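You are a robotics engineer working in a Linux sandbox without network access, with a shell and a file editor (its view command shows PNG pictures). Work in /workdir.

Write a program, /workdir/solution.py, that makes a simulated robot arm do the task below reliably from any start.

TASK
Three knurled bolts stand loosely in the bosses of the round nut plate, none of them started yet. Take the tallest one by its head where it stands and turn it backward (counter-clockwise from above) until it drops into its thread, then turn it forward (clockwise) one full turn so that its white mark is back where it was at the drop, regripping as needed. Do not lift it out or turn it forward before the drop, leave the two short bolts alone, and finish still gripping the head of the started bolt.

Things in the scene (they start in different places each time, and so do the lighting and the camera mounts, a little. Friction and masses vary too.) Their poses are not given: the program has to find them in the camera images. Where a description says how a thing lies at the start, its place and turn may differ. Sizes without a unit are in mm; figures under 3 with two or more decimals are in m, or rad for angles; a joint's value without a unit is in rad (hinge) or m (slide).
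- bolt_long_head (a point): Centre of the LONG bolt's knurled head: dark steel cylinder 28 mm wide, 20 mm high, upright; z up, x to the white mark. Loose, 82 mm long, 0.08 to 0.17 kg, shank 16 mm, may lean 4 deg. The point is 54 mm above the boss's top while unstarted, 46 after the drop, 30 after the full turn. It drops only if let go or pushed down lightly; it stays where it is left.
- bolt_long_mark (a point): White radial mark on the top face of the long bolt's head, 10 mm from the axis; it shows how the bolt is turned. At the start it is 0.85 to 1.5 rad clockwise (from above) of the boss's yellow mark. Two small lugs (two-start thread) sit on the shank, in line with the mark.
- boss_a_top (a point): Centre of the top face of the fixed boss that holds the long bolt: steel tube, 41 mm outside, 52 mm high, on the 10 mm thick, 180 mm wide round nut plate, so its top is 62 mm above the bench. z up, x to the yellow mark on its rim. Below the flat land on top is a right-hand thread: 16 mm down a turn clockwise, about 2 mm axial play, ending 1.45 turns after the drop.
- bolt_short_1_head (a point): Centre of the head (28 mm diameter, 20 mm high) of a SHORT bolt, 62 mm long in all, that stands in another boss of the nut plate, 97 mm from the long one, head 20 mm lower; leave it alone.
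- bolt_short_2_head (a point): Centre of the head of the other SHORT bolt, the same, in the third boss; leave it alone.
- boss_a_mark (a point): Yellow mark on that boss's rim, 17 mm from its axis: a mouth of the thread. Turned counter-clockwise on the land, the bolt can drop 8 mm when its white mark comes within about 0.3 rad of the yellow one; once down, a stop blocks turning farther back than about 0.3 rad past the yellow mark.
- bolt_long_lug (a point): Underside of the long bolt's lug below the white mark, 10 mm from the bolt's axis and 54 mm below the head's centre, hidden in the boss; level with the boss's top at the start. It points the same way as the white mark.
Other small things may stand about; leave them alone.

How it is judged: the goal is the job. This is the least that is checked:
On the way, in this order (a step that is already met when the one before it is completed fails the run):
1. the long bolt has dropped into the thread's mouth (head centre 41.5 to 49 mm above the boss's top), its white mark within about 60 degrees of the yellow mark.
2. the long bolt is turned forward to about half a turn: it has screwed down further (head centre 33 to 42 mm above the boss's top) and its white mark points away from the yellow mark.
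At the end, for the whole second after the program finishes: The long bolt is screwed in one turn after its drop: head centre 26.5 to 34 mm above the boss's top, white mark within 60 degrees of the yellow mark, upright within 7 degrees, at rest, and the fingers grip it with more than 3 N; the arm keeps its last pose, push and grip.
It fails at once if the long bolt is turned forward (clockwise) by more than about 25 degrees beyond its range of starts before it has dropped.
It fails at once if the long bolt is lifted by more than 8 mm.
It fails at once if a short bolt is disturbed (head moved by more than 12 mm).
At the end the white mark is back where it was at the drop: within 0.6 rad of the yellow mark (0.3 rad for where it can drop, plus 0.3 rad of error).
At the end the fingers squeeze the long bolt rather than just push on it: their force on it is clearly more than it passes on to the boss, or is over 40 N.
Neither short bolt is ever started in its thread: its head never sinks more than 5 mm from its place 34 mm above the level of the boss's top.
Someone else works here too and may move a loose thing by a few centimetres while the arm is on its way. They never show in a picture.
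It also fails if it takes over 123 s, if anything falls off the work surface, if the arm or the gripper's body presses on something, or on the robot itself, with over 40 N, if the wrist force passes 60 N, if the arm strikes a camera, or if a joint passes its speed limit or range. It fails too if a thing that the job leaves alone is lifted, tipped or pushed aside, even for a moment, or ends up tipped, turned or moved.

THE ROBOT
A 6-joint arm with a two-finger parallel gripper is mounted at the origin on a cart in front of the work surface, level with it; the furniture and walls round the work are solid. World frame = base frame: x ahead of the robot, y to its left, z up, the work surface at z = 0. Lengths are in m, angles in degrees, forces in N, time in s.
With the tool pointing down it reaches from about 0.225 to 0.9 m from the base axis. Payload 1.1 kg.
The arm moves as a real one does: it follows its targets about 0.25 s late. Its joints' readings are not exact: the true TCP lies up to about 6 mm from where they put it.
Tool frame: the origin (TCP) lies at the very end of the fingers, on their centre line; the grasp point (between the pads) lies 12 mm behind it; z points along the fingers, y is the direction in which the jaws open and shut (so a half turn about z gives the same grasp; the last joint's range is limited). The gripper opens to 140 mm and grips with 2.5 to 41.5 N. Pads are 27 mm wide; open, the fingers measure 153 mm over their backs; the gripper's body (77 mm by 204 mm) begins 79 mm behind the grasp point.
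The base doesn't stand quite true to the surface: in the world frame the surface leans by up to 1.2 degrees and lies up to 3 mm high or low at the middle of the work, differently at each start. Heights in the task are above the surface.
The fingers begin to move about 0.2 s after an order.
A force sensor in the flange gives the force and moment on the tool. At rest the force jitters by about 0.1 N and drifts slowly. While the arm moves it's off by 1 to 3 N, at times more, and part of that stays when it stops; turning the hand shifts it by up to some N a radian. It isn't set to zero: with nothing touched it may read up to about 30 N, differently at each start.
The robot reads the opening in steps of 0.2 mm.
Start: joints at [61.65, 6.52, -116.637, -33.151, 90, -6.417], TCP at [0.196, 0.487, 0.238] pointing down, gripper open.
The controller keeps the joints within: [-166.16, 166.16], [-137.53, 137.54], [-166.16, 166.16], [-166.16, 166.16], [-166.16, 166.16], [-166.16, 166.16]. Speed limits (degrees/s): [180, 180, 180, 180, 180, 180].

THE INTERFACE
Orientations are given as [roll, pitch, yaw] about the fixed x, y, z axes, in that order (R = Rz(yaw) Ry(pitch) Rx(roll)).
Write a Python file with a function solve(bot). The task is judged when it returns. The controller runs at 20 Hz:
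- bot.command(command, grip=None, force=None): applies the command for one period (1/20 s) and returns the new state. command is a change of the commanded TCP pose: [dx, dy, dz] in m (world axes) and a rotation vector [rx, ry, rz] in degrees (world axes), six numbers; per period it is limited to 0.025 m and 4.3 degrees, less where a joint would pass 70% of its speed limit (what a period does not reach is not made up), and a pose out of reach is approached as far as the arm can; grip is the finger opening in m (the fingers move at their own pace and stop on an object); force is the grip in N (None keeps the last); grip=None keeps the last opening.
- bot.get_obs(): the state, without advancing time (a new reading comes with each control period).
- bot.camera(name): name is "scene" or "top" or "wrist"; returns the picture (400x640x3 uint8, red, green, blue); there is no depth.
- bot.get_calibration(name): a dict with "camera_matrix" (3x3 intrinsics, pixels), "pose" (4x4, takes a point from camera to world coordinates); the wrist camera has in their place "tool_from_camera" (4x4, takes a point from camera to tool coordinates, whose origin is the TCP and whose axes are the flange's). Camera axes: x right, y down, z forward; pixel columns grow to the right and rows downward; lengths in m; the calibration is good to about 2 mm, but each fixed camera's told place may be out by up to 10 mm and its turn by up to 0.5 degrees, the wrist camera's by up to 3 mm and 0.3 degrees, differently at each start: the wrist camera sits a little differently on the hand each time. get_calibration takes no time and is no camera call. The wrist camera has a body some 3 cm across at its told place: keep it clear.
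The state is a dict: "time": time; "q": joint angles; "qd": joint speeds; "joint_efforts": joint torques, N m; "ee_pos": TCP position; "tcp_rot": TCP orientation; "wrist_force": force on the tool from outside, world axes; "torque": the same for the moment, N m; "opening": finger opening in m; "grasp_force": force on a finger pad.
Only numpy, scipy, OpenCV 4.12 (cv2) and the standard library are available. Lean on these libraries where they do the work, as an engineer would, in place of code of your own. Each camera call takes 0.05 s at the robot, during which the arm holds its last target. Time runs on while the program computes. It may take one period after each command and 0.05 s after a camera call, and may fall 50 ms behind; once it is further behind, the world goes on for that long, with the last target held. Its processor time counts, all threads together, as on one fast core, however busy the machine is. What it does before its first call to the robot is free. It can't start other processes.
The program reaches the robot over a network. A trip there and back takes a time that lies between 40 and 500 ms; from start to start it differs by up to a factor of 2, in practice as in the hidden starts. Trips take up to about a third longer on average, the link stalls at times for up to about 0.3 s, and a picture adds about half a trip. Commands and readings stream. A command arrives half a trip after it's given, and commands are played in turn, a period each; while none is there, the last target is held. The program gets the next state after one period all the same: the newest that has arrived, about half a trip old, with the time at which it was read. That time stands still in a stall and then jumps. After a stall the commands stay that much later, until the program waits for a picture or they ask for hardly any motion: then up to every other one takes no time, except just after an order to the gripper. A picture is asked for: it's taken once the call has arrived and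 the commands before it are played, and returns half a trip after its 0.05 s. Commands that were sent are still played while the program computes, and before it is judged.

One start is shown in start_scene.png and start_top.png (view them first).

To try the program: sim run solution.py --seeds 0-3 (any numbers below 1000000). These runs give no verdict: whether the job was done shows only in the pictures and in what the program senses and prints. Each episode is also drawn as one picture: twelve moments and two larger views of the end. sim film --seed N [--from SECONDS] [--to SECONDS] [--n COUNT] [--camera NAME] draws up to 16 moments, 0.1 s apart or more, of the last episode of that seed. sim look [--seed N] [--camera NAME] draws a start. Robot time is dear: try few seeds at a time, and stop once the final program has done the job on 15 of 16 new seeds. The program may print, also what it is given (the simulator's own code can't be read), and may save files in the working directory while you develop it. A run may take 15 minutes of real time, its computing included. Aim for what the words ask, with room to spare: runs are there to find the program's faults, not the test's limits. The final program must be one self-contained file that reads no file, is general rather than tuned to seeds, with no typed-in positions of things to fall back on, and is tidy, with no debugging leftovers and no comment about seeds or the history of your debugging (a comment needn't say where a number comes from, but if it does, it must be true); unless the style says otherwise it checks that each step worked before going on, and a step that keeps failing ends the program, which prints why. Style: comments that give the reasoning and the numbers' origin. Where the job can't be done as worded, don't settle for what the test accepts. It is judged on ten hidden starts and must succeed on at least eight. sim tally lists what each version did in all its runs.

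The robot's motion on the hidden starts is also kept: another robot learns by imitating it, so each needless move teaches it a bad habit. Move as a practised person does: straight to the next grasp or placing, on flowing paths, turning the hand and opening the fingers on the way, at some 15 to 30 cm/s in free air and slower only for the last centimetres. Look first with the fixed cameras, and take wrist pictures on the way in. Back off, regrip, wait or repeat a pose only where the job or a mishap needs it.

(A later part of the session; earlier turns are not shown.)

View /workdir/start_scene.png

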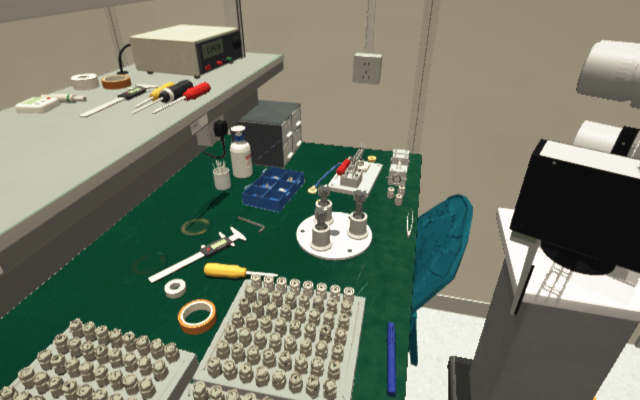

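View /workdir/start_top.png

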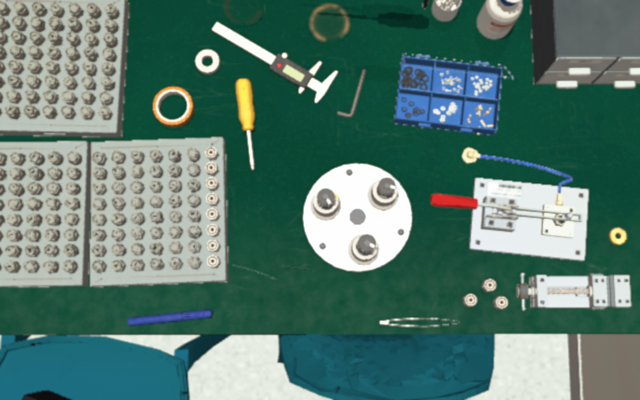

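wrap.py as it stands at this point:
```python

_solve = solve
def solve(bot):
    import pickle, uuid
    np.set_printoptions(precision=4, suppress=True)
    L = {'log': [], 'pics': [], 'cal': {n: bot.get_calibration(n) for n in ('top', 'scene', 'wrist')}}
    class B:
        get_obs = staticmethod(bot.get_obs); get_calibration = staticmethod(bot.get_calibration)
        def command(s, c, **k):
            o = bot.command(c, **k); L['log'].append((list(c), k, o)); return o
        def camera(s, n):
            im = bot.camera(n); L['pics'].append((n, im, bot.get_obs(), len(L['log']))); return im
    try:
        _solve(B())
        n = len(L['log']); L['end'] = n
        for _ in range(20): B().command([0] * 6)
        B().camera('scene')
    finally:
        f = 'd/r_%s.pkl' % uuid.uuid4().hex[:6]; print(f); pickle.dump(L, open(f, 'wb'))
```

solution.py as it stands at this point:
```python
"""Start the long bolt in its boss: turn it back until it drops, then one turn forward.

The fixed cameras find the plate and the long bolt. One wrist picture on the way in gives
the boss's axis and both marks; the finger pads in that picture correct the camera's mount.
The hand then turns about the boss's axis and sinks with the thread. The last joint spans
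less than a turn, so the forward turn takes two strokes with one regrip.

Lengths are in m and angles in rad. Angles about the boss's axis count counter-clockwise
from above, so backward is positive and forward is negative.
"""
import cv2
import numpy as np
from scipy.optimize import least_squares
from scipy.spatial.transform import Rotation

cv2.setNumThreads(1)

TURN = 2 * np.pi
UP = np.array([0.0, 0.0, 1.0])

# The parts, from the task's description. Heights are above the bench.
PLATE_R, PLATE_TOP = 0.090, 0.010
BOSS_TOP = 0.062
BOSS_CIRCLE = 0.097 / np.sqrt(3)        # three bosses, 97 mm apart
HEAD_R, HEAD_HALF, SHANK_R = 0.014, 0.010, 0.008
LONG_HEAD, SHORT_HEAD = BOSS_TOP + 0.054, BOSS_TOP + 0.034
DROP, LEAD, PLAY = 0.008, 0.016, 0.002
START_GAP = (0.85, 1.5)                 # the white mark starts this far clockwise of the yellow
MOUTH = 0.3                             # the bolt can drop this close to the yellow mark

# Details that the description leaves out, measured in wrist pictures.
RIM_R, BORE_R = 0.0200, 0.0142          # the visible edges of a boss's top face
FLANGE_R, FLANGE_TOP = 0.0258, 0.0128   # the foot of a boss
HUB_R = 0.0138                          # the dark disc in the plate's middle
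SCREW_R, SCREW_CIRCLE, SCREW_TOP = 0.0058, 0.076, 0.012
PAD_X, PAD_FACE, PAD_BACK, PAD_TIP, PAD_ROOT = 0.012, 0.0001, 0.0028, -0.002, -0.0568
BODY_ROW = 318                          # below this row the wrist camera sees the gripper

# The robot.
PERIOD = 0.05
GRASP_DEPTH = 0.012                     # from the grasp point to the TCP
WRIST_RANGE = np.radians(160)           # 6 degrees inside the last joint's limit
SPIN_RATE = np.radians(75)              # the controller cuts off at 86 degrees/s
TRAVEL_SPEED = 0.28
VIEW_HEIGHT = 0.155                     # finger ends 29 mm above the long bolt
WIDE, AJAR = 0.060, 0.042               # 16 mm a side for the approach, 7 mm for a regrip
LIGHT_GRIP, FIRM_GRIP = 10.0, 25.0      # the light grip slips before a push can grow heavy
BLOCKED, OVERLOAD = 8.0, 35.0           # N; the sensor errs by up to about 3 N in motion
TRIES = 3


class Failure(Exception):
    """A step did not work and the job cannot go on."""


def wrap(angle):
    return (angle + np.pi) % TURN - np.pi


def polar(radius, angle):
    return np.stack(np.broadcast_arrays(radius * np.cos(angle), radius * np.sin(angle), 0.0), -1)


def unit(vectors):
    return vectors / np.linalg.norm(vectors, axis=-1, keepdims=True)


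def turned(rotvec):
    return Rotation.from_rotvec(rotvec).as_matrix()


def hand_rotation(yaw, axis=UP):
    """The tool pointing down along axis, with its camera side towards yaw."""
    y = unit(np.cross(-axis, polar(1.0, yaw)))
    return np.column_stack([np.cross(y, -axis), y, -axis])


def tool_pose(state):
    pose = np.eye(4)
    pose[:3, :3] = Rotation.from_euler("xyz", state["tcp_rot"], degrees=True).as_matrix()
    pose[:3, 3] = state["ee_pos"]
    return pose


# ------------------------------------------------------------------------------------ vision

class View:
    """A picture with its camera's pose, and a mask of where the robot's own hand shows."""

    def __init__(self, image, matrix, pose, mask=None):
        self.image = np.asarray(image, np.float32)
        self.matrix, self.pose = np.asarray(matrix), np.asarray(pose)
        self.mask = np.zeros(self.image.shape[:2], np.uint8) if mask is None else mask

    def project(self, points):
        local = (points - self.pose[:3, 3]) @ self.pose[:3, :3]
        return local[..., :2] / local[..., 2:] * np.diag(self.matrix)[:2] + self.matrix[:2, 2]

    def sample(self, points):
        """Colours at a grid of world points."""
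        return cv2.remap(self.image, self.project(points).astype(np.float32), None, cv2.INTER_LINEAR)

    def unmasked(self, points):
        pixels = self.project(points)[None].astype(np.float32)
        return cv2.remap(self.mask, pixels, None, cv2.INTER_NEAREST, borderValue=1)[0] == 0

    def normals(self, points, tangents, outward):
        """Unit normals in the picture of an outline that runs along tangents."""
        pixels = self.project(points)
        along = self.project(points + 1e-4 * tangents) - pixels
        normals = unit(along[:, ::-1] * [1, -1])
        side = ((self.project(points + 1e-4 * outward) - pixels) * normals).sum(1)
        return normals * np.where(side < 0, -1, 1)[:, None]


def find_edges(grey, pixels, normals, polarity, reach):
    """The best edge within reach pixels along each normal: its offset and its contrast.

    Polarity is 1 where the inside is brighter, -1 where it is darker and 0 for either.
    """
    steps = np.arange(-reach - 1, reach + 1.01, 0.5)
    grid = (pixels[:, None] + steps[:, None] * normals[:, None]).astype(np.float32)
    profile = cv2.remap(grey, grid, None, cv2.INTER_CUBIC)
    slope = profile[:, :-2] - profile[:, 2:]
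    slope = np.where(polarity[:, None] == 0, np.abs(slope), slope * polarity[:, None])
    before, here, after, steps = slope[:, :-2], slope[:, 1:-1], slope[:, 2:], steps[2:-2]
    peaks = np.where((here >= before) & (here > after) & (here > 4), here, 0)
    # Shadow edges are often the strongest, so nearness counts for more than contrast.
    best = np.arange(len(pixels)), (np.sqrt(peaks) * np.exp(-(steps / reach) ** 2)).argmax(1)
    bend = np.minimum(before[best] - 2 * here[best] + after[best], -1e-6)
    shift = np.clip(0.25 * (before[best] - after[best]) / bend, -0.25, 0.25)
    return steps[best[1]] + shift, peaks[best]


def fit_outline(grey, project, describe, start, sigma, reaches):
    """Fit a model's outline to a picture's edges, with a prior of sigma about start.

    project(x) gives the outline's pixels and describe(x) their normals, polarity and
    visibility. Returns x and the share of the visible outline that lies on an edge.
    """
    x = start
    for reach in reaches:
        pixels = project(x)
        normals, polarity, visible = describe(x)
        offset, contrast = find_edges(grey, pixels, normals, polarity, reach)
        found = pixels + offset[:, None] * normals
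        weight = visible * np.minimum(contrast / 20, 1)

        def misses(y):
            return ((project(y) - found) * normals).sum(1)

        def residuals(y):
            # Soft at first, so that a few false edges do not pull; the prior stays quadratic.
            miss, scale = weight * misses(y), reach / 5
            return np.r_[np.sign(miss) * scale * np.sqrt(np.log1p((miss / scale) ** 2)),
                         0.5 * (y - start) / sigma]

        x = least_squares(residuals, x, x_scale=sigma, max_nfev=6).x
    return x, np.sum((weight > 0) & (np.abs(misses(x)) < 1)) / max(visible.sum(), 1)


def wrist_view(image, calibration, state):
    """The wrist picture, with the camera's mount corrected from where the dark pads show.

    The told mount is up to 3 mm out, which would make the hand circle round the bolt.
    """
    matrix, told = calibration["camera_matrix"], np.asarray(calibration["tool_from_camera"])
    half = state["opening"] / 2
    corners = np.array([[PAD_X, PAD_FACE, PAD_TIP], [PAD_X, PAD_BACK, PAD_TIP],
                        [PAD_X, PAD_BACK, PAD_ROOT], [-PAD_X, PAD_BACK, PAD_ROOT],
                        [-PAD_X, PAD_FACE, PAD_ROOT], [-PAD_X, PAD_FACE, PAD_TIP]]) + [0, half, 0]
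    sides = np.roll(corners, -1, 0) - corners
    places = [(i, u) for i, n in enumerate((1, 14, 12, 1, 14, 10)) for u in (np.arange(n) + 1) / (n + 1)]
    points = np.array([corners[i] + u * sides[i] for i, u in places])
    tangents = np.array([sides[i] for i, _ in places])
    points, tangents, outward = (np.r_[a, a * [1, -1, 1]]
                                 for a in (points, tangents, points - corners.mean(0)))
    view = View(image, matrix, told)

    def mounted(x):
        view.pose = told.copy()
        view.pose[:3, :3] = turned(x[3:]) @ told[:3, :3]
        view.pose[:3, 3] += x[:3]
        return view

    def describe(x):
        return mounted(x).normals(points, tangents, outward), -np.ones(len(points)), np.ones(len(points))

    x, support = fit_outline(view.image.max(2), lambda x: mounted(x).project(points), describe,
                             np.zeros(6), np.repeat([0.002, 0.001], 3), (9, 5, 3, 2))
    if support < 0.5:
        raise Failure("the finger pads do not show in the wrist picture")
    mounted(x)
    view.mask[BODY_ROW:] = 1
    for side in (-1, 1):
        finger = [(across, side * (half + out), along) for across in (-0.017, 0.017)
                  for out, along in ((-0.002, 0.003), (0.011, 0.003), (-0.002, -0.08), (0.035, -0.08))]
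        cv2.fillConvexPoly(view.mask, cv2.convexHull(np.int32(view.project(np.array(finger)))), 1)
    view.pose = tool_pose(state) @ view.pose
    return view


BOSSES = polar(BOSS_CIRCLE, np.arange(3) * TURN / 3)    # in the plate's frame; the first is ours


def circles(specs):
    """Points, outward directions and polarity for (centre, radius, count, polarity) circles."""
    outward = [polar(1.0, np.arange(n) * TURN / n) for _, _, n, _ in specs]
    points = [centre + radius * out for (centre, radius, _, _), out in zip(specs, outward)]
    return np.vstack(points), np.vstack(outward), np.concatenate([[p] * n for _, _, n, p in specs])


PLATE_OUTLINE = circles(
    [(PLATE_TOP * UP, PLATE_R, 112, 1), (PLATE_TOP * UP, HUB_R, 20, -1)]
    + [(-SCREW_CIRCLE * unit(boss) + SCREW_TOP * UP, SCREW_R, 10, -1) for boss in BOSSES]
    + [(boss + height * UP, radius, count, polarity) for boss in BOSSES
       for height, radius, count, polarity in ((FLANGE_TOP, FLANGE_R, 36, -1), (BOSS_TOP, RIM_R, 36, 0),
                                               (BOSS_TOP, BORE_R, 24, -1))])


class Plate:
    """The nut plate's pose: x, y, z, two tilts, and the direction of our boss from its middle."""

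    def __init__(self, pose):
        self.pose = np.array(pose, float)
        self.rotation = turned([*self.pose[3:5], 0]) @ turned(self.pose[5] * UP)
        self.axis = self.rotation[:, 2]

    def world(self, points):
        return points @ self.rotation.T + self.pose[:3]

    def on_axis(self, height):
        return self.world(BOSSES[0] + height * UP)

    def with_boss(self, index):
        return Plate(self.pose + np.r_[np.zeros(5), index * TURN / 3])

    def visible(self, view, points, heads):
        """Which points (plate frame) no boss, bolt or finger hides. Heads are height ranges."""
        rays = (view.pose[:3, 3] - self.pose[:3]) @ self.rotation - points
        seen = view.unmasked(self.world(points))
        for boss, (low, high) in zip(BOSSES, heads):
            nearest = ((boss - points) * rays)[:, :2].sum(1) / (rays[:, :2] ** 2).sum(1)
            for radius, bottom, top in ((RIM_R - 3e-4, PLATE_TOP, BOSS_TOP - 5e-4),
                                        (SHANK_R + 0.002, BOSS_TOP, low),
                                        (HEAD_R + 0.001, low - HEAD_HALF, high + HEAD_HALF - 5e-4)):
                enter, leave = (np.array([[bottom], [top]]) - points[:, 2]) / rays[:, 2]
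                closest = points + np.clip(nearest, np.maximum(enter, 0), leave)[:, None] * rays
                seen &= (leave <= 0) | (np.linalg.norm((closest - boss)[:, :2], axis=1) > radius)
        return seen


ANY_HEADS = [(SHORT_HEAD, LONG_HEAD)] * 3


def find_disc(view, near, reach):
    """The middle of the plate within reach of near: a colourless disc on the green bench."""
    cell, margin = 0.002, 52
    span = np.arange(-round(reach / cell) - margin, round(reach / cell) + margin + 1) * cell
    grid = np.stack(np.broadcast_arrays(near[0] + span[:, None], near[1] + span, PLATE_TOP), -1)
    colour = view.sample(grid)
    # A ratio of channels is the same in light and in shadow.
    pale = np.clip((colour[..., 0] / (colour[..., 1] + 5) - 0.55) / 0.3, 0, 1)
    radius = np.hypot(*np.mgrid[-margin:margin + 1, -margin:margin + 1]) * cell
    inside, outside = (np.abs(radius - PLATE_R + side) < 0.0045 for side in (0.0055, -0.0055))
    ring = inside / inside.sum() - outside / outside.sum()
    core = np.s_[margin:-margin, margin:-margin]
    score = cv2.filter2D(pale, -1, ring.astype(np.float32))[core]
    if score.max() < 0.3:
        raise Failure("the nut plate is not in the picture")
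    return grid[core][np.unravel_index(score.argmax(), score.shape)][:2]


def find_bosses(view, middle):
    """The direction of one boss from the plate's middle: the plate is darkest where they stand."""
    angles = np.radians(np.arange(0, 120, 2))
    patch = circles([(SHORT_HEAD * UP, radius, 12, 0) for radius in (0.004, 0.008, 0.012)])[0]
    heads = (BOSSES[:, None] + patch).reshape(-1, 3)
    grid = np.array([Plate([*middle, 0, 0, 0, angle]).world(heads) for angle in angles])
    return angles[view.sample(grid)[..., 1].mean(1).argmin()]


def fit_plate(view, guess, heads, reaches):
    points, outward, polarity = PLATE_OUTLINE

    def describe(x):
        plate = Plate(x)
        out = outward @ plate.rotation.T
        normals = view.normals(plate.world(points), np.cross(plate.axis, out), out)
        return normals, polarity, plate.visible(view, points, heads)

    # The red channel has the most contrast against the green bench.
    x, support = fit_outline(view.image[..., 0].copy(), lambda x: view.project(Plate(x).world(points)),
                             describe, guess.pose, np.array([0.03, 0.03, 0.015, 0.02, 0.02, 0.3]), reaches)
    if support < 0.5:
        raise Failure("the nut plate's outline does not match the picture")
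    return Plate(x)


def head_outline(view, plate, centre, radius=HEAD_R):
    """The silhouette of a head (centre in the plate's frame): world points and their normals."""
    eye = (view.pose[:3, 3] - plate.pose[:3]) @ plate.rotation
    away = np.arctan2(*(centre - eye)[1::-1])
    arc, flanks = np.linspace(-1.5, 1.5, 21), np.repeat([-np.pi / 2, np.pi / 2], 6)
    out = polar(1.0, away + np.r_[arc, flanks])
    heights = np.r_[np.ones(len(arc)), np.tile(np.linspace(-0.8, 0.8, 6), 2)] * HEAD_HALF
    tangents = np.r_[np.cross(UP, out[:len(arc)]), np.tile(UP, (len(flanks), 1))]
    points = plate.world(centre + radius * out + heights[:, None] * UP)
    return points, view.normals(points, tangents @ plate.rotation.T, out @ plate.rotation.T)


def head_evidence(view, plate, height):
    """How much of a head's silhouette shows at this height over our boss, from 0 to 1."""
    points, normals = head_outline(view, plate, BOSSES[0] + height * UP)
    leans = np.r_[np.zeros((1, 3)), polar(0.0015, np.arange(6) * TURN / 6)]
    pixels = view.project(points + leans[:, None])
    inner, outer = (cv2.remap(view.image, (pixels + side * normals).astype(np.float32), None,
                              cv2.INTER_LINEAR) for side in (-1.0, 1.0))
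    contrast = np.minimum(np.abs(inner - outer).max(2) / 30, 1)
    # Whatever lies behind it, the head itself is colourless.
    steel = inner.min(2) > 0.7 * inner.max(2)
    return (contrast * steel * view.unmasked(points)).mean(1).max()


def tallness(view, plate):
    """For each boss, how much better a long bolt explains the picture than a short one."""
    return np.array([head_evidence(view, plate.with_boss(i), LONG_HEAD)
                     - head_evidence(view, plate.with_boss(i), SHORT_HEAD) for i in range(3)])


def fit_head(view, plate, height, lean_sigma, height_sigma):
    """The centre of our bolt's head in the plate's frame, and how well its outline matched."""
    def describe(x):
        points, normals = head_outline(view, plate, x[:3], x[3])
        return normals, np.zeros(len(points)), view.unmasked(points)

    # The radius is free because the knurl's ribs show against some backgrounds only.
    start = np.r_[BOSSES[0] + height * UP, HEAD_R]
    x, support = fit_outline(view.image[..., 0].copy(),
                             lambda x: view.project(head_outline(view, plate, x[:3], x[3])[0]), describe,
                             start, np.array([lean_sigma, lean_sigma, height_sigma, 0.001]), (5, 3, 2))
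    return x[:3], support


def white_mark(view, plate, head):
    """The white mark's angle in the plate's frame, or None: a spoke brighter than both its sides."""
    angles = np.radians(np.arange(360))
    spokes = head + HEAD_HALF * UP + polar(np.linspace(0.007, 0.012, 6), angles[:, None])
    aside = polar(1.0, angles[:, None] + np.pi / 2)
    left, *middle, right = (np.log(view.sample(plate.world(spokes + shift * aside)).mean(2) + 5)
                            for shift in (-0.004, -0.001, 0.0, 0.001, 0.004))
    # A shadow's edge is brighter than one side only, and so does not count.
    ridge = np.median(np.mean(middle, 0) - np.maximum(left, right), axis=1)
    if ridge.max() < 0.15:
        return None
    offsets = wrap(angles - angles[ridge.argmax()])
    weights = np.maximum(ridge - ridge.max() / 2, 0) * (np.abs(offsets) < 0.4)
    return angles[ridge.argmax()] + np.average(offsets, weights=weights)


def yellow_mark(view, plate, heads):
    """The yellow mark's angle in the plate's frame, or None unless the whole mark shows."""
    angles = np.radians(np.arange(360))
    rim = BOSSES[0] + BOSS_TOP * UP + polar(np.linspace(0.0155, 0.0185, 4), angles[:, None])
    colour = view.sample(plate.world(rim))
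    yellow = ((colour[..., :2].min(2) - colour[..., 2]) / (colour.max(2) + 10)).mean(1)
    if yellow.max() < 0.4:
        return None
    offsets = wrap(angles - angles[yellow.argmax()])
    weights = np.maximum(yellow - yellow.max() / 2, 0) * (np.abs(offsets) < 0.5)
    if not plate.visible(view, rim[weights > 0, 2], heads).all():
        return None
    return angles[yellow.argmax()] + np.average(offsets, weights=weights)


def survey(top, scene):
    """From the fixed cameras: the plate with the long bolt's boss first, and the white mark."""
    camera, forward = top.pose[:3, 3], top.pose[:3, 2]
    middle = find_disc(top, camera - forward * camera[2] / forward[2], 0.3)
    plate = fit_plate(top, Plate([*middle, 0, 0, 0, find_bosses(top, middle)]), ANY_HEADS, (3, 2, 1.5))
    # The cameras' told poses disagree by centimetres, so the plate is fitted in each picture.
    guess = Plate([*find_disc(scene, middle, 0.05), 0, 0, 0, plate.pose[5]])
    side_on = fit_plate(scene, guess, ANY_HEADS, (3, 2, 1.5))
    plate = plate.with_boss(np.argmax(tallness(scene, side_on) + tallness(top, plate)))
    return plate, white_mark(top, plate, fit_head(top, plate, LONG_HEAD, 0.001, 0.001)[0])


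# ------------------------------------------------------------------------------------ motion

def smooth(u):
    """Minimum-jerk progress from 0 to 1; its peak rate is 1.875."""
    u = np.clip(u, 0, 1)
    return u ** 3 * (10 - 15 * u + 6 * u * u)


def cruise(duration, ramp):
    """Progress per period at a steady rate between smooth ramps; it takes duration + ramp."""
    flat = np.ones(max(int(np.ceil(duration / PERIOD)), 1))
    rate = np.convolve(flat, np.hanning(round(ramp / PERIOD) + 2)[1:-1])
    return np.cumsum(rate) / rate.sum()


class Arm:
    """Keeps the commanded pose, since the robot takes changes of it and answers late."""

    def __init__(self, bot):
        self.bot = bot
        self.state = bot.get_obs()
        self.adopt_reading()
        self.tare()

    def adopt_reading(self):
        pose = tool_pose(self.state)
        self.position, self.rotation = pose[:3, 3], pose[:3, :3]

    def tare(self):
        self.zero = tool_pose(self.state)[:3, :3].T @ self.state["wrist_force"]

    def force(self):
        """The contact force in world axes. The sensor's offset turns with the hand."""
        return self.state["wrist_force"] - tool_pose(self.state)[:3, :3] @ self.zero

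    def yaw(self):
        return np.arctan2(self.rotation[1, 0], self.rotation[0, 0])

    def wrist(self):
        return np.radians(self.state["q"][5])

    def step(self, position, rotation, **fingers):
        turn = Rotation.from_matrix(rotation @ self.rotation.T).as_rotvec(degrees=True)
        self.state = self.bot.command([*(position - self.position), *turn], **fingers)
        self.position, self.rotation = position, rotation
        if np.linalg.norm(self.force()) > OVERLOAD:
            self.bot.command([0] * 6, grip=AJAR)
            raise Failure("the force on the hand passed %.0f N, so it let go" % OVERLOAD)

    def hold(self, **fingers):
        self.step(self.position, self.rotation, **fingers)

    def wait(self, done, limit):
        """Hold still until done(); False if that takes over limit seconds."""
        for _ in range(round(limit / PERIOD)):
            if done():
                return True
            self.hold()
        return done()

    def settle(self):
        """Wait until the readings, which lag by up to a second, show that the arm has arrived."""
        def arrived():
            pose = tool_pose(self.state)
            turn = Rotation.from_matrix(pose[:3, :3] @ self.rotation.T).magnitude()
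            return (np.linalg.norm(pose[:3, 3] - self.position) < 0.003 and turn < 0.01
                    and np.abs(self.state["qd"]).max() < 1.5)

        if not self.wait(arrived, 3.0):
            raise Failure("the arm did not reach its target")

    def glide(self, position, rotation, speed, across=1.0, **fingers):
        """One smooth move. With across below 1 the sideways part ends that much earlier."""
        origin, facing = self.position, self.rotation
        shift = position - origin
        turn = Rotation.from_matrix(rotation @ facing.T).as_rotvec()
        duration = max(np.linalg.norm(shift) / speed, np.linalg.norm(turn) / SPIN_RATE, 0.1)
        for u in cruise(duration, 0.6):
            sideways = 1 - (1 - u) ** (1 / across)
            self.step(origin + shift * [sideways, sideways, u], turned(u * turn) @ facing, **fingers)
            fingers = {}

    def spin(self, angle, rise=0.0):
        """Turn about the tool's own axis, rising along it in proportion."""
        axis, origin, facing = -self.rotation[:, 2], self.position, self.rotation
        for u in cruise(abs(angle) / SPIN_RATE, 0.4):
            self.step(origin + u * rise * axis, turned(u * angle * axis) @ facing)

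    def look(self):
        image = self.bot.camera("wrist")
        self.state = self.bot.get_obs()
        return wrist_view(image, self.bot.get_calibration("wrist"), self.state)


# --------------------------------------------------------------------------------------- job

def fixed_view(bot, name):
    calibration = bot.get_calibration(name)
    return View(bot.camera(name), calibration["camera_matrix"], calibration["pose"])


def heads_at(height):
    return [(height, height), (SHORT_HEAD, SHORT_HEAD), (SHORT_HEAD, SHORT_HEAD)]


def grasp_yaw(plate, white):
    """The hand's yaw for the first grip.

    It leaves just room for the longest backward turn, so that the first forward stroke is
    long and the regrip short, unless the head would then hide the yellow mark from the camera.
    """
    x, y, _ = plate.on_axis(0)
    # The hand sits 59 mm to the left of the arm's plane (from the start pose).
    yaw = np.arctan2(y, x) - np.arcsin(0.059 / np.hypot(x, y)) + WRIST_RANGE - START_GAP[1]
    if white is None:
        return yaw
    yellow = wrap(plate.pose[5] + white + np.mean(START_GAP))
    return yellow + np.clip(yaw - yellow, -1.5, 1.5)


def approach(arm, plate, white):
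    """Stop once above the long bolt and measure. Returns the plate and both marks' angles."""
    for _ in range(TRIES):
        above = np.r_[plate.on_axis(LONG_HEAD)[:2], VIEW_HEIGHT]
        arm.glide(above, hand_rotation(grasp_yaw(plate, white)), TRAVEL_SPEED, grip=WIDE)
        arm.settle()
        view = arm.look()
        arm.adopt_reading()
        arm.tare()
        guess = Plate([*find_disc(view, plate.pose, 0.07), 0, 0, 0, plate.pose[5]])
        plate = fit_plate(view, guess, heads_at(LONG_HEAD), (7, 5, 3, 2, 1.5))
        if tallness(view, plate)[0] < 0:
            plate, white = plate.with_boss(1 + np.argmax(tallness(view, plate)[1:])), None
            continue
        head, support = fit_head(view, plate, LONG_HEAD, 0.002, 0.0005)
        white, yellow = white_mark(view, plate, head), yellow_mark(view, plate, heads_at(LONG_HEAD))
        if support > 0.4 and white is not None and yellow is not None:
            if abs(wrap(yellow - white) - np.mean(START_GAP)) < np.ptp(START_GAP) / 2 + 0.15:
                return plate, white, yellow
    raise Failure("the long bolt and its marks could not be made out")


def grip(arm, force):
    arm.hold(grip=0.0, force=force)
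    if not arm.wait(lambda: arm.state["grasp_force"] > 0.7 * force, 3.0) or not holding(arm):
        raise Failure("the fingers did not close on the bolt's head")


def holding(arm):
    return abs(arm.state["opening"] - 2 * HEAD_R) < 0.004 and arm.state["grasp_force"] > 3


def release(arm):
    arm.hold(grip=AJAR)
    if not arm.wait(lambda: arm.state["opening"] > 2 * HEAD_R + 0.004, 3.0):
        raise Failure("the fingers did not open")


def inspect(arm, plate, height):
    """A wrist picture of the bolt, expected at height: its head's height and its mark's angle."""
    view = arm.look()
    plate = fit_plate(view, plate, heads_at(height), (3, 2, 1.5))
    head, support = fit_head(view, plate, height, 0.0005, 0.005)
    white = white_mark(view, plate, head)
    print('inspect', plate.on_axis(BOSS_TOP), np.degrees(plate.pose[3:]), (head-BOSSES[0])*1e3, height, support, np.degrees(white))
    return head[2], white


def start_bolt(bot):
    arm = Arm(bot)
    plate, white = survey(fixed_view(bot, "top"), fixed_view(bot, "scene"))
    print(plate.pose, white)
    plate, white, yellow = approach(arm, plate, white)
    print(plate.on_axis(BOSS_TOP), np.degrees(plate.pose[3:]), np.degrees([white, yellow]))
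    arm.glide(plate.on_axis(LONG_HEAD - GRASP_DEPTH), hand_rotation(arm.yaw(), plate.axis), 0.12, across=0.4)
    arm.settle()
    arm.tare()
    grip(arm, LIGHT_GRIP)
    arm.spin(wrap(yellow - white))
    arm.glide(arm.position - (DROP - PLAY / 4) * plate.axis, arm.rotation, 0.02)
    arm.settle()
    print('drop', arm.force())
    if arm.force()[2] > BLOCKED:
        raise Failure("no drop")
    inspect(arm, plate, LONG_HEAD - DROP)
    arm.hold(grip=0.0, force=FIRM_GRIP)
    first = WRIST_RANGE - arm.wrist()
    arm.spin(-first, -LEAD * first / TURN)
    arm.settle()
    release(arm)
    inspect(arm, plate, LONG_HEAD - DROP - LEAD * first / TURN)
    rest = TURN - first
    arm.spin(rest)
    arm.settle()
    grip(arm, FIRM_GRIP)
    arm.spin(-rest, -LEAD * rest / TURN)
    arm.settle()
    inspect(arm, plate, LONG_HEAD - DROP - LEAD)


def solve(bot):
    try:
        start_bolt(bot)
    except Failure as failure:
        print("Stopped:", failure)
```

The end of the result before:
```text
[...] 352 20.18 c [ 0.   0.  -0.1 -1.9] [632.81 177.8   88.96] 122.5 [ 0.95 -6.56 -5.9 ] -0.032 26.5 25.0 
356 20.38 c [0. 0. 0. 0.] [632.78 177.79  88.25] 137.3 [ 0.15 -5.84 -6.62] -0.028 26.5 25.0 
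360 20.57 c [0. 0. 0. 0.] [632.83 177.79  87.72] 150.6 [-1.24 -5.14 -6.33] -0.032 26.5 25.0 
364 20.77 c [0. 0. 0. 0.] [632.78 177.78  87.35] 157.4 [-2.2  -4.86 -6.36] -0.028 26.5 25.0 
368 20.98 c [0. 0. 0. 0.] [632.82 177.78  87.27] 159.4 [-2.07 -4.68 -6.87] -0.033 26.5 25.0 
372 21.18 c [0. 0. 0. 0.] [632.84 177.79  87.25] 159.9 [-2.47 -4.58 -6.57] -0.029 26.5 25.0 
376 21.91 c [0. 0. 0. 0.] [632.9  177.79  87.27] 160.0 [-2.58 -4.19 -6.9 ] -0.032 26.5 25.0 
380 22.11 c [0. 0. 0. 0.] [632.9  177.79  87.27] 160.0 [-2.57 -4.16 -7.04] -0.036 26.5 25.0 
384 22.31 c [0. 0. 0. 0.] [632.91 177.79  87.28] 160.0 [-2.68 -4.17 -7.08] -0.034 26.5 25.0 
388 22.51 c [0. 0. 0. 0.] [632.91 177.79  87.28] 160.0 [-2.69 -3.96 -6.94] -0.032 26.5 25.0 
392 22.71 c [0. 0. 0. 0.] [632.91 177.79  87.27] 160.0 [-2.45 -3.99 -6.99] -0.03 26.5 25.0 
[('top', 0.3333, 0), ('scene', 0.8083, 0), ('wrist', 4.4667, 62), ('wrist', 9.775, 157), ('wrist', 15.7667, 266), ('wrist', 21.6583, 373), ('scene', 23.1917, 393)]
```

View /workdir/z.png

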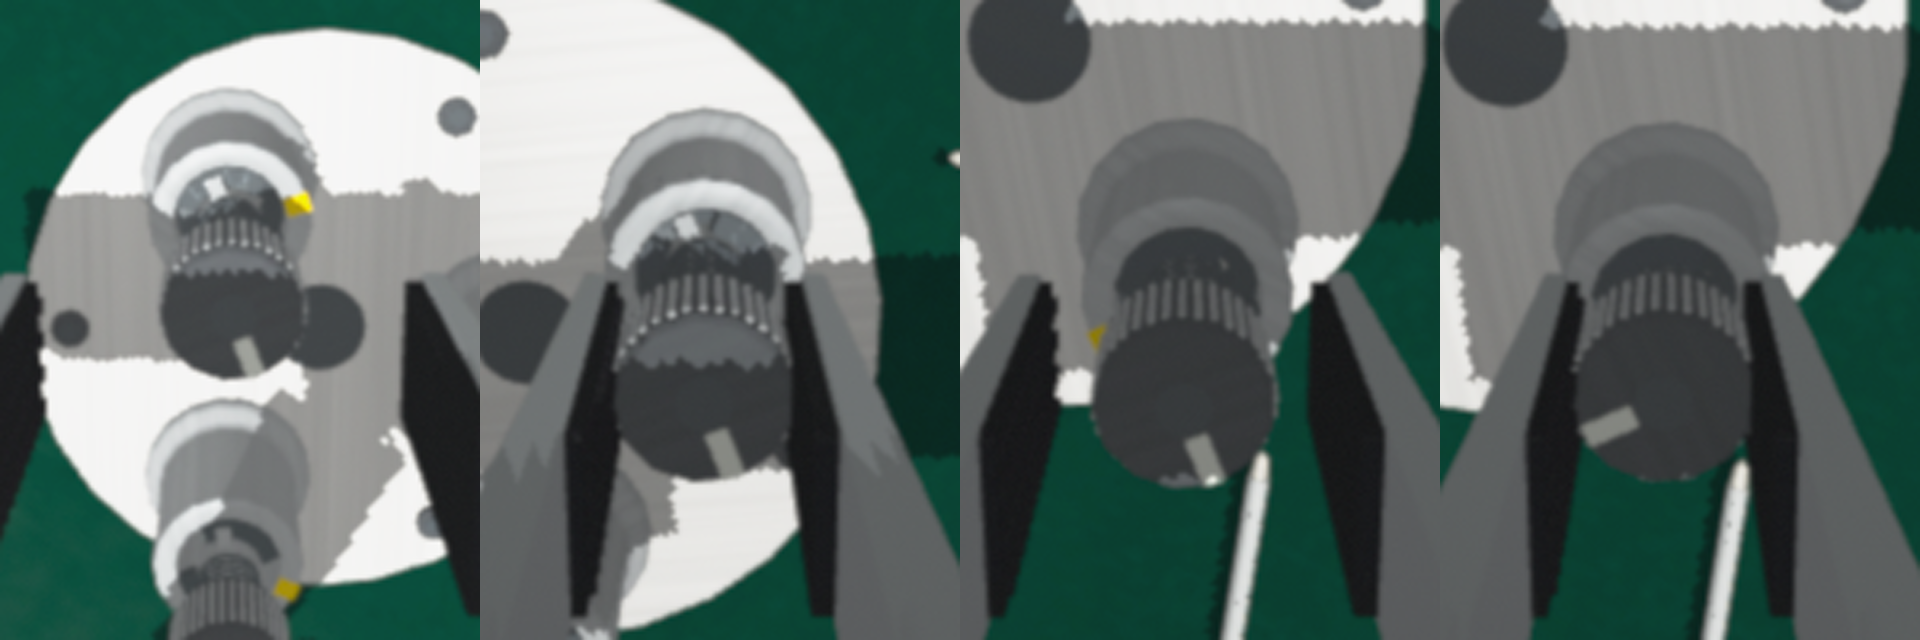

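```bash
cd /workdir; python3 - <<'E'
s=open('solution.py').read()
a=s.index('    offsets = wrap(angles - angles[ridge.argmax()])'); b=s.index('def yellow_mark')
s=s[:a]+'''    return angles[ridge.argmax()]


def refine_white_mark(view, plate, head, angle):
    """Fit the mark's long sides: an error of 1 mm in the head's centre alone would be 6 degrees."""
    radii, sides = np.tile(np.linspace(0.007, 0.0125, 8), 2), np.repeat([-1.0, 1.0], 8)

    def outline(x):
        return plate.world(head + [x[1], x[2], HEAD_HALF] + polar(radii, x[0])
                           + polar(sides * x[3], x[0] + np.pi / 2))

    def describe(x):
        along, out = (plate.rotation @ polar(1.0, x[0] + turn) for turn in (0, np.pi / 2))
        return view.normals(outline(x), along, sides[:, None] * out), np.ones(16), np.ones(16)

    return fit_outline(view.image.mean(2), lambda x: view.project(outline(x)), describe,
                       np.array([angle, 0, 0, MARK_HALF]), np.array([0.3, 0.0015, 0.0015, 0.001]), (2, 1.5))[0][0]


'''+s[b:]
s=s.replace("PAD_X, PAD_FACE","MARK_HALF = 0.002                       # half the white mark's width\nPAD_X, PAD_FACE",1)
open('solution.py','w').write(s)
E
cat > t6.py <<'E'
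from solution import *
import pickle,glob,time
np.set_printoptions(precision=2,suppress=True,linewidth=160)
def go(im,o,cal,p0,H):
    view=wrist_view(im,cal,o)
    p=fit_plate(view,Plate([*find_disc(view,p0.pose,.07),0,0,0,p0.pose[5]]),heads_at(H),(7,5,3,2,1.5))
    h,s=fit_head(view,p,H,.002,.0005); w=white_mark(view,p,h)
    print(np.degrees([w,refine_white_mark(view,p,h,w),white_mark(view,p,BOSSES[0]+H*UP)]),(h-BOSSES[0])*1e3)
for f in sorted(glob.glob('d/p*')):
    D=pickle.load(open(f,'rb')); V=[View(D[n],D[n+'_c']['camera_matrix'],D[n+'_c']['pose']) for n in('top','scene')]
    p0,w=survey(*V)
    for im,o in D['w']: go(im,o,D['wrist_c'],p0,LONG_HEAD)
L=pickle.load(open('d/r_8f03f7.pkl','rb'))
p0,w=survey(*[View(p[1],L['cal'][p[0]]['camera_matrix'],L['cal'][p[0]]['pose']) for p in L['pics'][:2]])
for p,H in zip(L['pics'][2:6],(.116,.1085,.096,.092)): go(p[1],p[2],L['cal']['wrist'],p0,H)
E
python3 t6.py
```

```text
[173.   171.67 174.  ] [  0.22   0.25 115.99]
[172.   172.02 172.  ] [  0.26   0.06 115.99]
[164.   170.67 169.  ] [  0.44  -0.81 115.98]
[166.   170.88 170.  ] [ -0.46  -0.63 116.  ]
[274.   277.03 276.  ] [  0.58   0.47 115.98]
[273.   277.76 277.  ] [  0.54   0.56 115.98]
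[276.   277.54 279.  ] [  0.43  -0.11 115.99]
[284.   279.32 282.  ] [ -0.22  -0.54 116.  ]
[170.   171.35 170.  ] [  0.29  -0.09 115.99]
[253.   255.43 254.  ] [  0.21  -0.07 108.5 ]
[337.   340.76 335.  ] [ 0.08 -0.37 96.02]
[259.   255.22 258.  ] [-0.28  0.07 91.99]
```

```bash
cd /workdir; python3 - <<'E'
s=open('solution.py').read()
# merge the two white mark stages
a=s.index('def white_mark'); b=s.index('def yellow_mark')
s=s[:a]+'''def white_mark(view, plate, head):
    """The white mark's angle in the plate's frame, or None: a spoke brighter than both its sides."""
    angles, radii = np.radians(np.arange(0, 360, 2)), np.linspace(0.007, 0.012, 8)
    spokes = head + HEAD_HALF * UP + polar(radii, angles[:, None])
    aside = polar(MARK_HALF, angles[:, None] + np.pi / 2)
    left, *middle, right = (np.log(view.sample(plate.world(spokes + shift * aside)).mean(2) + 5)
                            for shift in (-2, -0.5, 0, 0.5, 2))
    # A shadow's edge is brighter than one side only, and so does not count.
    ridge = np.median(np.mean(middle, 0) - np.maximum(left, right), axis=1)
    return angles[ridge.argmax()] if ridge.max() > 0.15 else None


def fit_white_mark(view, plate, head):
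    """The same from the mark's long sides, since 1 mm in the head's centre would be 6 degrees."""
    angle = white_mark(view, plate, head)
    if angle is None:
        return None
    radii, sides = np.tile(np.linspace(0.007, 0.0125, 8), 2), np.repeat([-1.0, 1.0], 8)

    def outline(x):
        angle, dx, dy, half = x
        return plate.world(head + [dx, dy, HEAD_HALF] + polar(radii, angle)
                           + polar(sides * half, angle + np.pi / 2))

    def describe(x):
        along, across = (plate.rotation @ polar(1.0, x[0] + turn) for turn in (0, np.pi / 2))
        return view.normals(outline(x), along, sides[:, None] * across), np.ones(16), np.ones(16)

    x, _ = fit_outline(view.image.mean(2), lambda x: view.project(outline(x)), describe,
                       np.array([angle, 0, 0, MARK_HALF]), np.array([0.3, 0.0015, 0.0015, 0.001]), (2, 1.5))
    return x[0]


'''+s[b:]
a=s.index('# ------------------------------------------------------------------------------------ motion')
s=s[:a]+'''# ------------------------------------------------------------------------------------ motion

def cruise(duration, ramp):
    """Progress per period at a steady rate between smooth ramps; it takes duration + ramp."""
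    flat = np.ones(max(int(np.ceil(duration / PERIOD)), 1))
    rate = np.convolve(flat, np.hanning(round(ramp / PERIOD) + 2)[1:-1])
    return np.cumsum(rate) / rate.sum()


def neutral_yaw(position):
    """The hand's yaw there with the last joint at zero; the joint's angle is this less the yaw."""
    x, y, _ = position
    return np.arctan2(y, x) - np.arcsin(HAND_OFFSET / np.hypot(x, y))


class Arm:
    """Keeps the commanded pose, since the robot takes changes of it and answers late."""

    def __init__(self, bot):
        self.bot = bot
        self.state = bot.get_obs()
        self.adopt_reading()

    def adopt_reading(self):
        """At rest and in free air: the reading is the commanded pose and the force is zero."""
        pose = tool_pose(self.state)
        self.position, self.rotation = pose[:3, 3], pose[:3, :3]
        self.zero = self.rotation.T @ self.state["wrist_force"]

    def force(self):
        """The contact force in world axes. The sensor's offset turns with the hand."""
        return self.state["wrist_force"] - tool_pose(self.state)[:3, :3] @ self.zero

    def yaw(self):
        return np.arctan2(self.rotation[1, 0], self.rotation[0, 0])

    def room(self, sense):
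        """How far the hand can still turn backward (sense 1) or forward (sense -1)."""
        return WRIST_RANGE + sense * wrap(neutral_yaw(self.position) - self.yaw())

    def step(self, position, rotation, **fingers):
        turn = Rotation.from_matrix(rotation @ self.rotation.T).as_rotvec(degrees=True)
        self.state = self.bot.command([*(position - self.position), *turn], **fingers)
        self.position, self.rotation = position, rotation
        if np.linalg.norm(self.force()) > OVERLOAD:
            self.bot.command([0] * 6, grip=WIDE)
            raise Failure("the force on the hand passed %.0f N, so it let go" % OVERLOAD)

    def hold(self, **fingers):
        self.step(self.position, self.rotation, **fingers)

    def pause(self, seconds):
        for _ in range(round(seconds / PERIOD)):
            self.hold()

    def wait(self, done, complaint):
        """Hold still until done(). The slowest link with a stall answers within 1.5 s."""
        for _ in range(round(3.0 / PERIOD)):
            if done():
                return
            self.hold()
        raise Failure(complaint)

    def settle(self):
        def arrived():
            return (np.linalg.norm(self.state["ee_pos"] - self.position) < 0.004
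                    and np.abs(self.state["qd"]).max() < 2.0)

        self.wait(arrived, "the arm did not reach its target")

    def glide(self, position, rotation, speed, lead=1.0, **fingers):
        """One smooth move. With lead above 1 its sideways part is done early."""
        origin, facing = self.position, self.rotation
        shift = position - origin
        turn = Rotation.from_matrix(rotation @ facing.T).as_rotvec()
        duration = max(np.linalg.norm(shift) / speed, np.linalg.norm(turn) / SPIN_RATE)
        for u in cruise(duration, 0.6):
            sideways = 1 - max(1 - u, 0) ** lead
            self.step(origin + shift * [sideways, sideways, u], turned(u * turn) @ facing, **fingers)
            fingers = {}

    def spin(self, angle, rise=0.0):
        """Turn about the tool's own axis, rising along it in proportion."""
        axis, origin, facing = -self.rotation[:, 2], self.position, self.rotation
        for u in cruise(max(abs(angle) / SPIN_RATE, abs(rise) / SINK_SPEED), 0.4):
            self.step(origin + u * rise * axis, turned(u * angle * axis) @ facing)

    def holding(self):
        return abs(self.state["opening"] - 2 * HEAD_R) < 0.004 and self.state["grasp_force"] > 3

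    def grip(self, force):
        self.pause(ARM_LAG)
        self.hold(grip=0.0, force=force)
        self.wait(self.holding, "the fingers did not close on the bolt's head")

    def release(self):
        self.hold(grip=AJAR)
        self.pause(ARM_LAG)

    def look(self):
        image = self.bot.camera("wrist")
        self.state = self.bot.get_obs()
        return wrist_view(image, self.bot.get_calibration("wrist"), self.state)


# --------------------------------------------------------------------------------------- job

def fixed_view(bot, name):
    calibration = bot.get_calibration(name)
    return View(bot.camera(name), calibration["camera_matrix"], calibration["pose"])


def heads_at(height):
    return [(height, height), (SHORT_HEAD, SHORT_HEAD), (SHORT_HEAD, SHORT_HEAD)]


def thread_height(forward):
    """The head's height after turning this far forward from the drop."""
    return LONG_HEAD - DROP - LEAD * forward / TURN


def grasp_yaw(plate, white):
    """The hand's yaw for the first grip.

    It leaves just room for the longest backward turn, so that the first forward stroke is
    long and the regrip short, unless the head would then hide the yellow mark from the camera.
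    """
    yaw = neutral_yaw(plate.on_axis(0)) + WRIST_RANGE - START_GAP[1] - 0.1
    if white is None:
        return yaw
    yellow = wrap(plate.pose[5] + white + np.mean(START_GAP))
    return min(yaw, yellow + 1.5)


def approach(arm, plate, white):
    """Stop once above the long bolt and measure. Returns the plate and both marks' angles."""
    for _ in range(TRIES):
        above = np.r_[plate.on_axis(LONG_HEAD)[:2], VIEW_HEIGHT]
        arm.glide(above, hand_rotation(grasp_yaw(plate, white)), TRAVEL_SPEED, grip=WIDE)
        arm.settle()
        view = arm.look()
        arm.adopt_reading()
        guess = Plate([*find_disc(view, plate.pose, 0.07), 0, 0, 0, plate.pose[5]])
        plate = fit_plate(view, guess, heads_at(LONG_HEAD), (7, 5, 3, 2, 1.5))
        scores = tallness(view, plate)
        if scores[0] < -0.1:
            plate, white = plate.with_boss(scores.argmax()), None
            continue
        head, support = fit_head(view, plate, LONG_HEAD, 0.002, 0.0005)
        white, yellow = fit_white_mark(view, plate, head), yellow_mark(view, plate, heads_at(LONG_HEAD))
        # From farther aside the open fingers could not come down clear of the head.
        overhead = np.linalg.norm((plate.on_axis(LONG_HEAD) - above)[:2]) < 0.04
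        if overhead and support > 0.4 and white is not None and yellow is not None:
            if abs(wrap(yellow - white) - np.mean(START_GAP)) < np.ptp(START_GAP) / 2 + 0.15:
                return plate, white, yellow
    raise Failure("the long bolt and its marks could not be made out")


def inspect(arm, plate, height):
    """The head's height and the white mark's angle, with the head expected near height."""
    view = arm.look()
    plate = fit_plate(view, plate, heads_at(height), (5, 3, 1.5))
    # The camera looks about 20 degrees aslant, so a head on the axis shows its height.
    head, _ = fit_head(view, plate, height, 0.0005, 0.005)
    white = fit_white_mark(view, plate, head)
    if white is None:
        raise Failure("the white mark does not show")
    return head[2], white


def take_head(arm, plate, height, coming, force):
    """Grip the head at this height, first unwinding the hand if the coming turn needs it."""
    sense = np.sign(coming)
    unwind = abs(coming) - arm.room(sense)
    rise = (plate.on_axis(height - GRASP_DEPTH) - arm.position) @ plate.axis
    if unwind > 0 or abs(rise) > PLAY:
        arm.wait(lambda: arm.state["opening"] > 2 * HEAD_R + 0.004, "the fingers did not open")
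        arm.spin(-sense * max(unwind, 0), rise)
    arm.grip(force)


def find_thread(arm, plate, white, yellow):
    """Turn the bolt back to the thread's mouth and see it drop. Returns the mark's angle there."""
    halfway = LONG_HEAD - DROP / 2
    for _ in range(TRIES):
        # If it stays up with the marks in line, the mouth lies a little farther back.
        back = max(wrap(yellow - white), MOUTH / 2)
        take_head(arm, plate, LONG_HEAD, back, LIGHT_GRIP)
        arm.spin(back)
        # Stopping short leaves the lugs within the thread's play, off its flank.
        arm.spin(0.0, CLEARANCE - DROP)
        arm.pause(ARM_LAG)
        height, white = inspect(arm, plate, halfway)
        if height < halfway and arm.force()[2] < BLOCKED:
            return white
        print("The bolt did not follow the hand down; letting go to look again.")
        arm.release()
        arm.pause(2 * ARM_LAG)
        height, white = inspect(arm, plate, halfway)
        if height < halfway:
            take_head(arm, plate, thread_height(0), 0.0, FIRM_GRIP)
            return white
        if wrap(white - yellow) > MOUTH:
            break
    raise Failure("the bolt did not drop into its thread")


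def screw_in(arm, plate, white_at_drop):
    """One turn forward from the drop, each stroke checked against the white mark."""
    forward = 0.0
    arm.hold(grip=0.0, force=FIRM_GRIP)
    for _ in range(2 + TRIES):
        stroke = min(TURN - forward, arm.room(-1))
        # A bolt that was let go lies on the flank, and is eased off it again.
        arm.spin(-stroke, -LEAD * stroke / TURN + (CLEARANCE if forward else 0.0))
        forward += stroke
        last = forward > TURN - TOLERANCE
        if last:
            arm.settle()
        else:
            arm.release()
        height, white = inspect(arm, plate, thread_height(forward))
        slip = wrap(white - white_at_drop + forward)
        if abs(height - thread_height(forward - slip)) > LEAD / 2:
            raise Failure("the bolt is not following its thread")
        forward -= slip
        if last and forward > TURN - TOLERANCE:
            if not arm.holding():
                raise Failure("the grip on the bolt was lost")
            return forward, height
        if last:
            arm.release()
        take_head(arm, plate, thread_height(forward), forward - TURN, FIRM_GRIP)
    raise Failure("the bolt keeps slipping in the fingers")


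def solve(bot):
    try:
        arm = Arm(bot)
        plate, white = survey(fixed_view(bot, "top"), fixed_view(bot, "scene"))
        plate, white, yellow = approach(arm, plate, white)
        arm.glide(plate.on_axis(LONG_HEAD - GRASP_DEPTH), hand_rotation(arm.yaw(), plate.axis),
                  DESCENT_SPEED, lead=2.5)
        white = find_thread(arm, plate, white, yellow)
        forward, height = screw_in(arm, plate, white)
        print("Done: turned %.0f degrees from the drop, mark %+.0f degrees from the yellow one, "
              "head %.1f mm above the boss, grip %.0f N."
              % (np.degrees(forward), np.degrees(wrap(white - forward - yellow)),
                 1000 * (height - BOSS_TOP), arm.state["grasp_force"]))
    except Failure as failure:
        print("Stopped:", failure)
'''
a=s.index('# The robot.'); b=s.index('class Failure')
s=s[:a]+'''# The robot.
PERIOD, ARM_LAG = 0.05, 0.25
GRASP_DEPTH = 0.012                     # from the grasp point to the TCP
HAND_OFFSET = 0.059                     # from the arm's plane to the TCP, by the start pose

# How the job is done.
WRIST_RANGE = np.radians(160)           # 6 degrees inside the last joint's limit
SPIN_RATE = np.radians(75)              # the controller cuts off at 86 degrees/s
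TRAVEL_SPEED, DESCENT_SPEED, SINK_SPEED = 0.28, 0.12, 0.025
VIEW_HEIGHT = 0.155                     # finger ends 29 mm above the long bolt
WIDE, AJAR = 0.060, 0.042               # 16 mm a side for the approach, 7 mm for a regrip
LIGHT_GRIP, FIRM_GRIP = 10.0, 25.0      # N; the light grip slips before a push can grow heavy
BLOCKED, OVERLOAD = 8.0, 35.0           # N; the sensor errs by up to about 3 N in motion
CLEARANCE = PLAY / 4                    # how far the lugs are carried above the thread's flank
TOLERANCE = np.radians(6)               # on the full turn; the mark reads to about 2 degrees
TRIES = 3


'''+s[b:]
open('solution.py','w').write(s)
w=open('wrap.py').read()
w=w.replace("_solve = solve\n","""_solve = solve
def _spy(name, fmt):
    f = globals()[name]
    def g(*a, **k):
        r = f(*a, **k); print('  ', name, fmt(r, a)); return r
    globals()[name] = g
_sup = []
_fo = fit_outline
def fit_outline(*a):
    r = _fo(*a); _sup.append(round(float(r[1]), 2)); return r
def _pop():
    r = list(_sup); _sup.clear(); return r
_spy('tallness', lambda r, a: np.round(r, 2))
_spy('survey', lambda r, a: (r[0].on_axis(BOSS_TOP), r[1] and round(np.degrees(r[1])), _pop()))
_spy('approach', lambda r, a: (r[0].on_axis(BOSS_TOP), np.degrees(r[0].pose[3:]).round(2), np.degrees(r[1:]).round(1), _pop()))
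_spy('inspect', lambda r, a: (np.round([a[0].state['time'], r[0] * 1e3 - 62, np.degrees(r[1])], 1), a[0].force().round(1), _pop()))
""")
open('wrap.py','w').write(w)
E
cat solution.py wrap.py > dev.py; sim run dev.py --seeds 1,2,11,13
```

```text
seed 1: ran (22.76 s, 0.38 s of it while the program computed)
  peaks (forces smoothed over 0.04 s; joint_speed as a share of its limit): {'wrist_N': 2.59, 'joint_speed': 0.42}
  printed:
       tallness [ 0.59 -0.85 -0.36]
       tallness [ 0.06 -0.06 -0.01]
       survey (array([0.5416, 0.1794, 0.0604]), 274, [0.96, 0.82, 0.42])
       tallness [0.4 0.  0. ]
       approach (array([0.5514, 0.163 , 0.0653]), array([-0.01,  0.72, 46.25]), array([278.1, 353.2]), [0.95, 0.97, 1.0, 1.0])
       inspect (array([  9.5,  46.7, 352.8]), array([-1.5,  1.4, -0.2]), [0.85, 0.96, 1.0, 1.0])
       inspect (array([15. , 26.5, 48.9]), array([-3. , -0.2,  0.7]), [0.56, 0.63, 0.93, 1.0])
       inspect (array([ 19.6,  30.7, 353.9]), array([-2.9, -0.8, -0.7]), [0.83, 0.96, 1.0, 1.0])
    Done: turned 359 degrees from the drop, mark +1 degrees from the yellow one, head 30.7 mm above the boss, grip 25 N.
    d/r_367b46.pkl
seed 2: ran (23.94 s, 0.33 s of it while the program computed)
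  peaks (forces smoothed over 0.04 s; joint_speed as a share of its limit): {'wrist_N': 3.44, 'joint_speed': 0.42}
  printed:
       tallness [ 0.22 -0.76 -0.32]
       tallness [ 0.   -0.01 -0.06]
       survey (array([0.5185, 0.1005, 0.0721]), 140, [0.98, 0.89, 0.97])
       tallness [ 0.42  0.   -0.78]
       approach (array([0.5138, 0.0943, 0.0639]), array([ 0.54, -0.5 , 77.58]), array([135.8, 208. ]), [0.92, 0.97, 1.0, 1.0])
       inspect (array([  9.7,  47.5, 208. ]), array([-1.6,  0.6, -0.6]), [0.86, 0.99, 0.91, 1.0])
       inspect (array([ 14.2,  36.3, 331.2]), array([-2.1, -1.8, -0.4]), [0.54, 0.87, 0.88, 1.0])
       inspect (array([ 20.8,  29.2, 208.7]), array([-2.9, -0.5, -2. ]), [0.84, 0.99, 1.0, 1.0])
    Done: turned 359 degrees from the drop, mark +1 degrees from the yellow one, head 29.2 mm above the boss, grip 25 N.
    d/r_3d5449.pkl
seed 11: ran (22.78 s, 0.35 s of it while the program computed)
  peaks (forces smoothed over 0.04 s; joint_speed as a share of its limit): {'wrist_N': 5.24, 'joint_speed': 0.42}
  printed:
       tallness [-0.47  0.53 -0.91]
       tallness [-0.38  0.   -0.19]
       survey (array([0.5269, 0.0708, 0.0642]), 18, [0.97, 0.87, 1.0])
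       tallness [ 0.39 -0.61 -0.74]
       approach (array([0.542 , 0.0671, 0.0619]), array([ -0.79,  -0.56, 191.17]), array([16.5, 93.3]), [0.93, 0.94, 0.88, 1.0])
       inspect (array([ 9.1, 48.3, 92.7]), array([ 2.4,  5.7, -0.3]), [0.86, 0.97, 1.0, 1.0])
       inspect (array([ 13.6,  36.2, 216.8]), array([-7.2,  5.9,  0.2]), [0.58, 0.94, 0.71, 1.0])
       inspect (array([19.8, 29. , 93.9]), array([-8.4, 11.1, -0.4]), [0.84, 0.93, 0.64, 1.0])
    Done: turned 359 degrees from the drop, mark +1 degrees from the yellow one, head 29.0 mm above the boss, grip 25 N.
    d/r_7ab19e.pkl
seed 13: ran (19.5 s, 0.25 s of it while the program computed)
  peaks (forces smoothed over 0.04 s; joint_speed as a share of its limit): {'wrist_N': 3.3, 'joint_speed': 0.42}
  printed:
       tallness [-0.53 -0.47  0.6 ]
       tallness [-0.32 -0.09  0.21]
       survey (array([0.6931, 0.0961, 0.0678]), 272, [0.98, 0.99, 0.97])
       tallness [ 0.35 -0.83  0.  ]
       approach (array([0.6875, 0.0871, 0.064 ]), array([  0.35,   0.16, 335.23]), array([268. , 324.6]), [0.95, 0.94, 1.0, 1.0])
       inspect (array([ 11.1,  47.7, 325.2]), array([ 8.5,  3.3, -0.8]), [0.82, 0.93, 1.0, 1.0])
    Stopped: the nut plate's outline does not match the picture
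    d/r_527192.pkl
seed 1 drawn, picture: /workdir/pics/film_23_1.png
seed 2 drawn, picture: /workdir/pics/film_23_2.png
seed 11 drawn, picture: /workdir/pics/film_23_11.png
seed 13 drawn, picture: /workdir/pics/film_23_13.png
4 run
```

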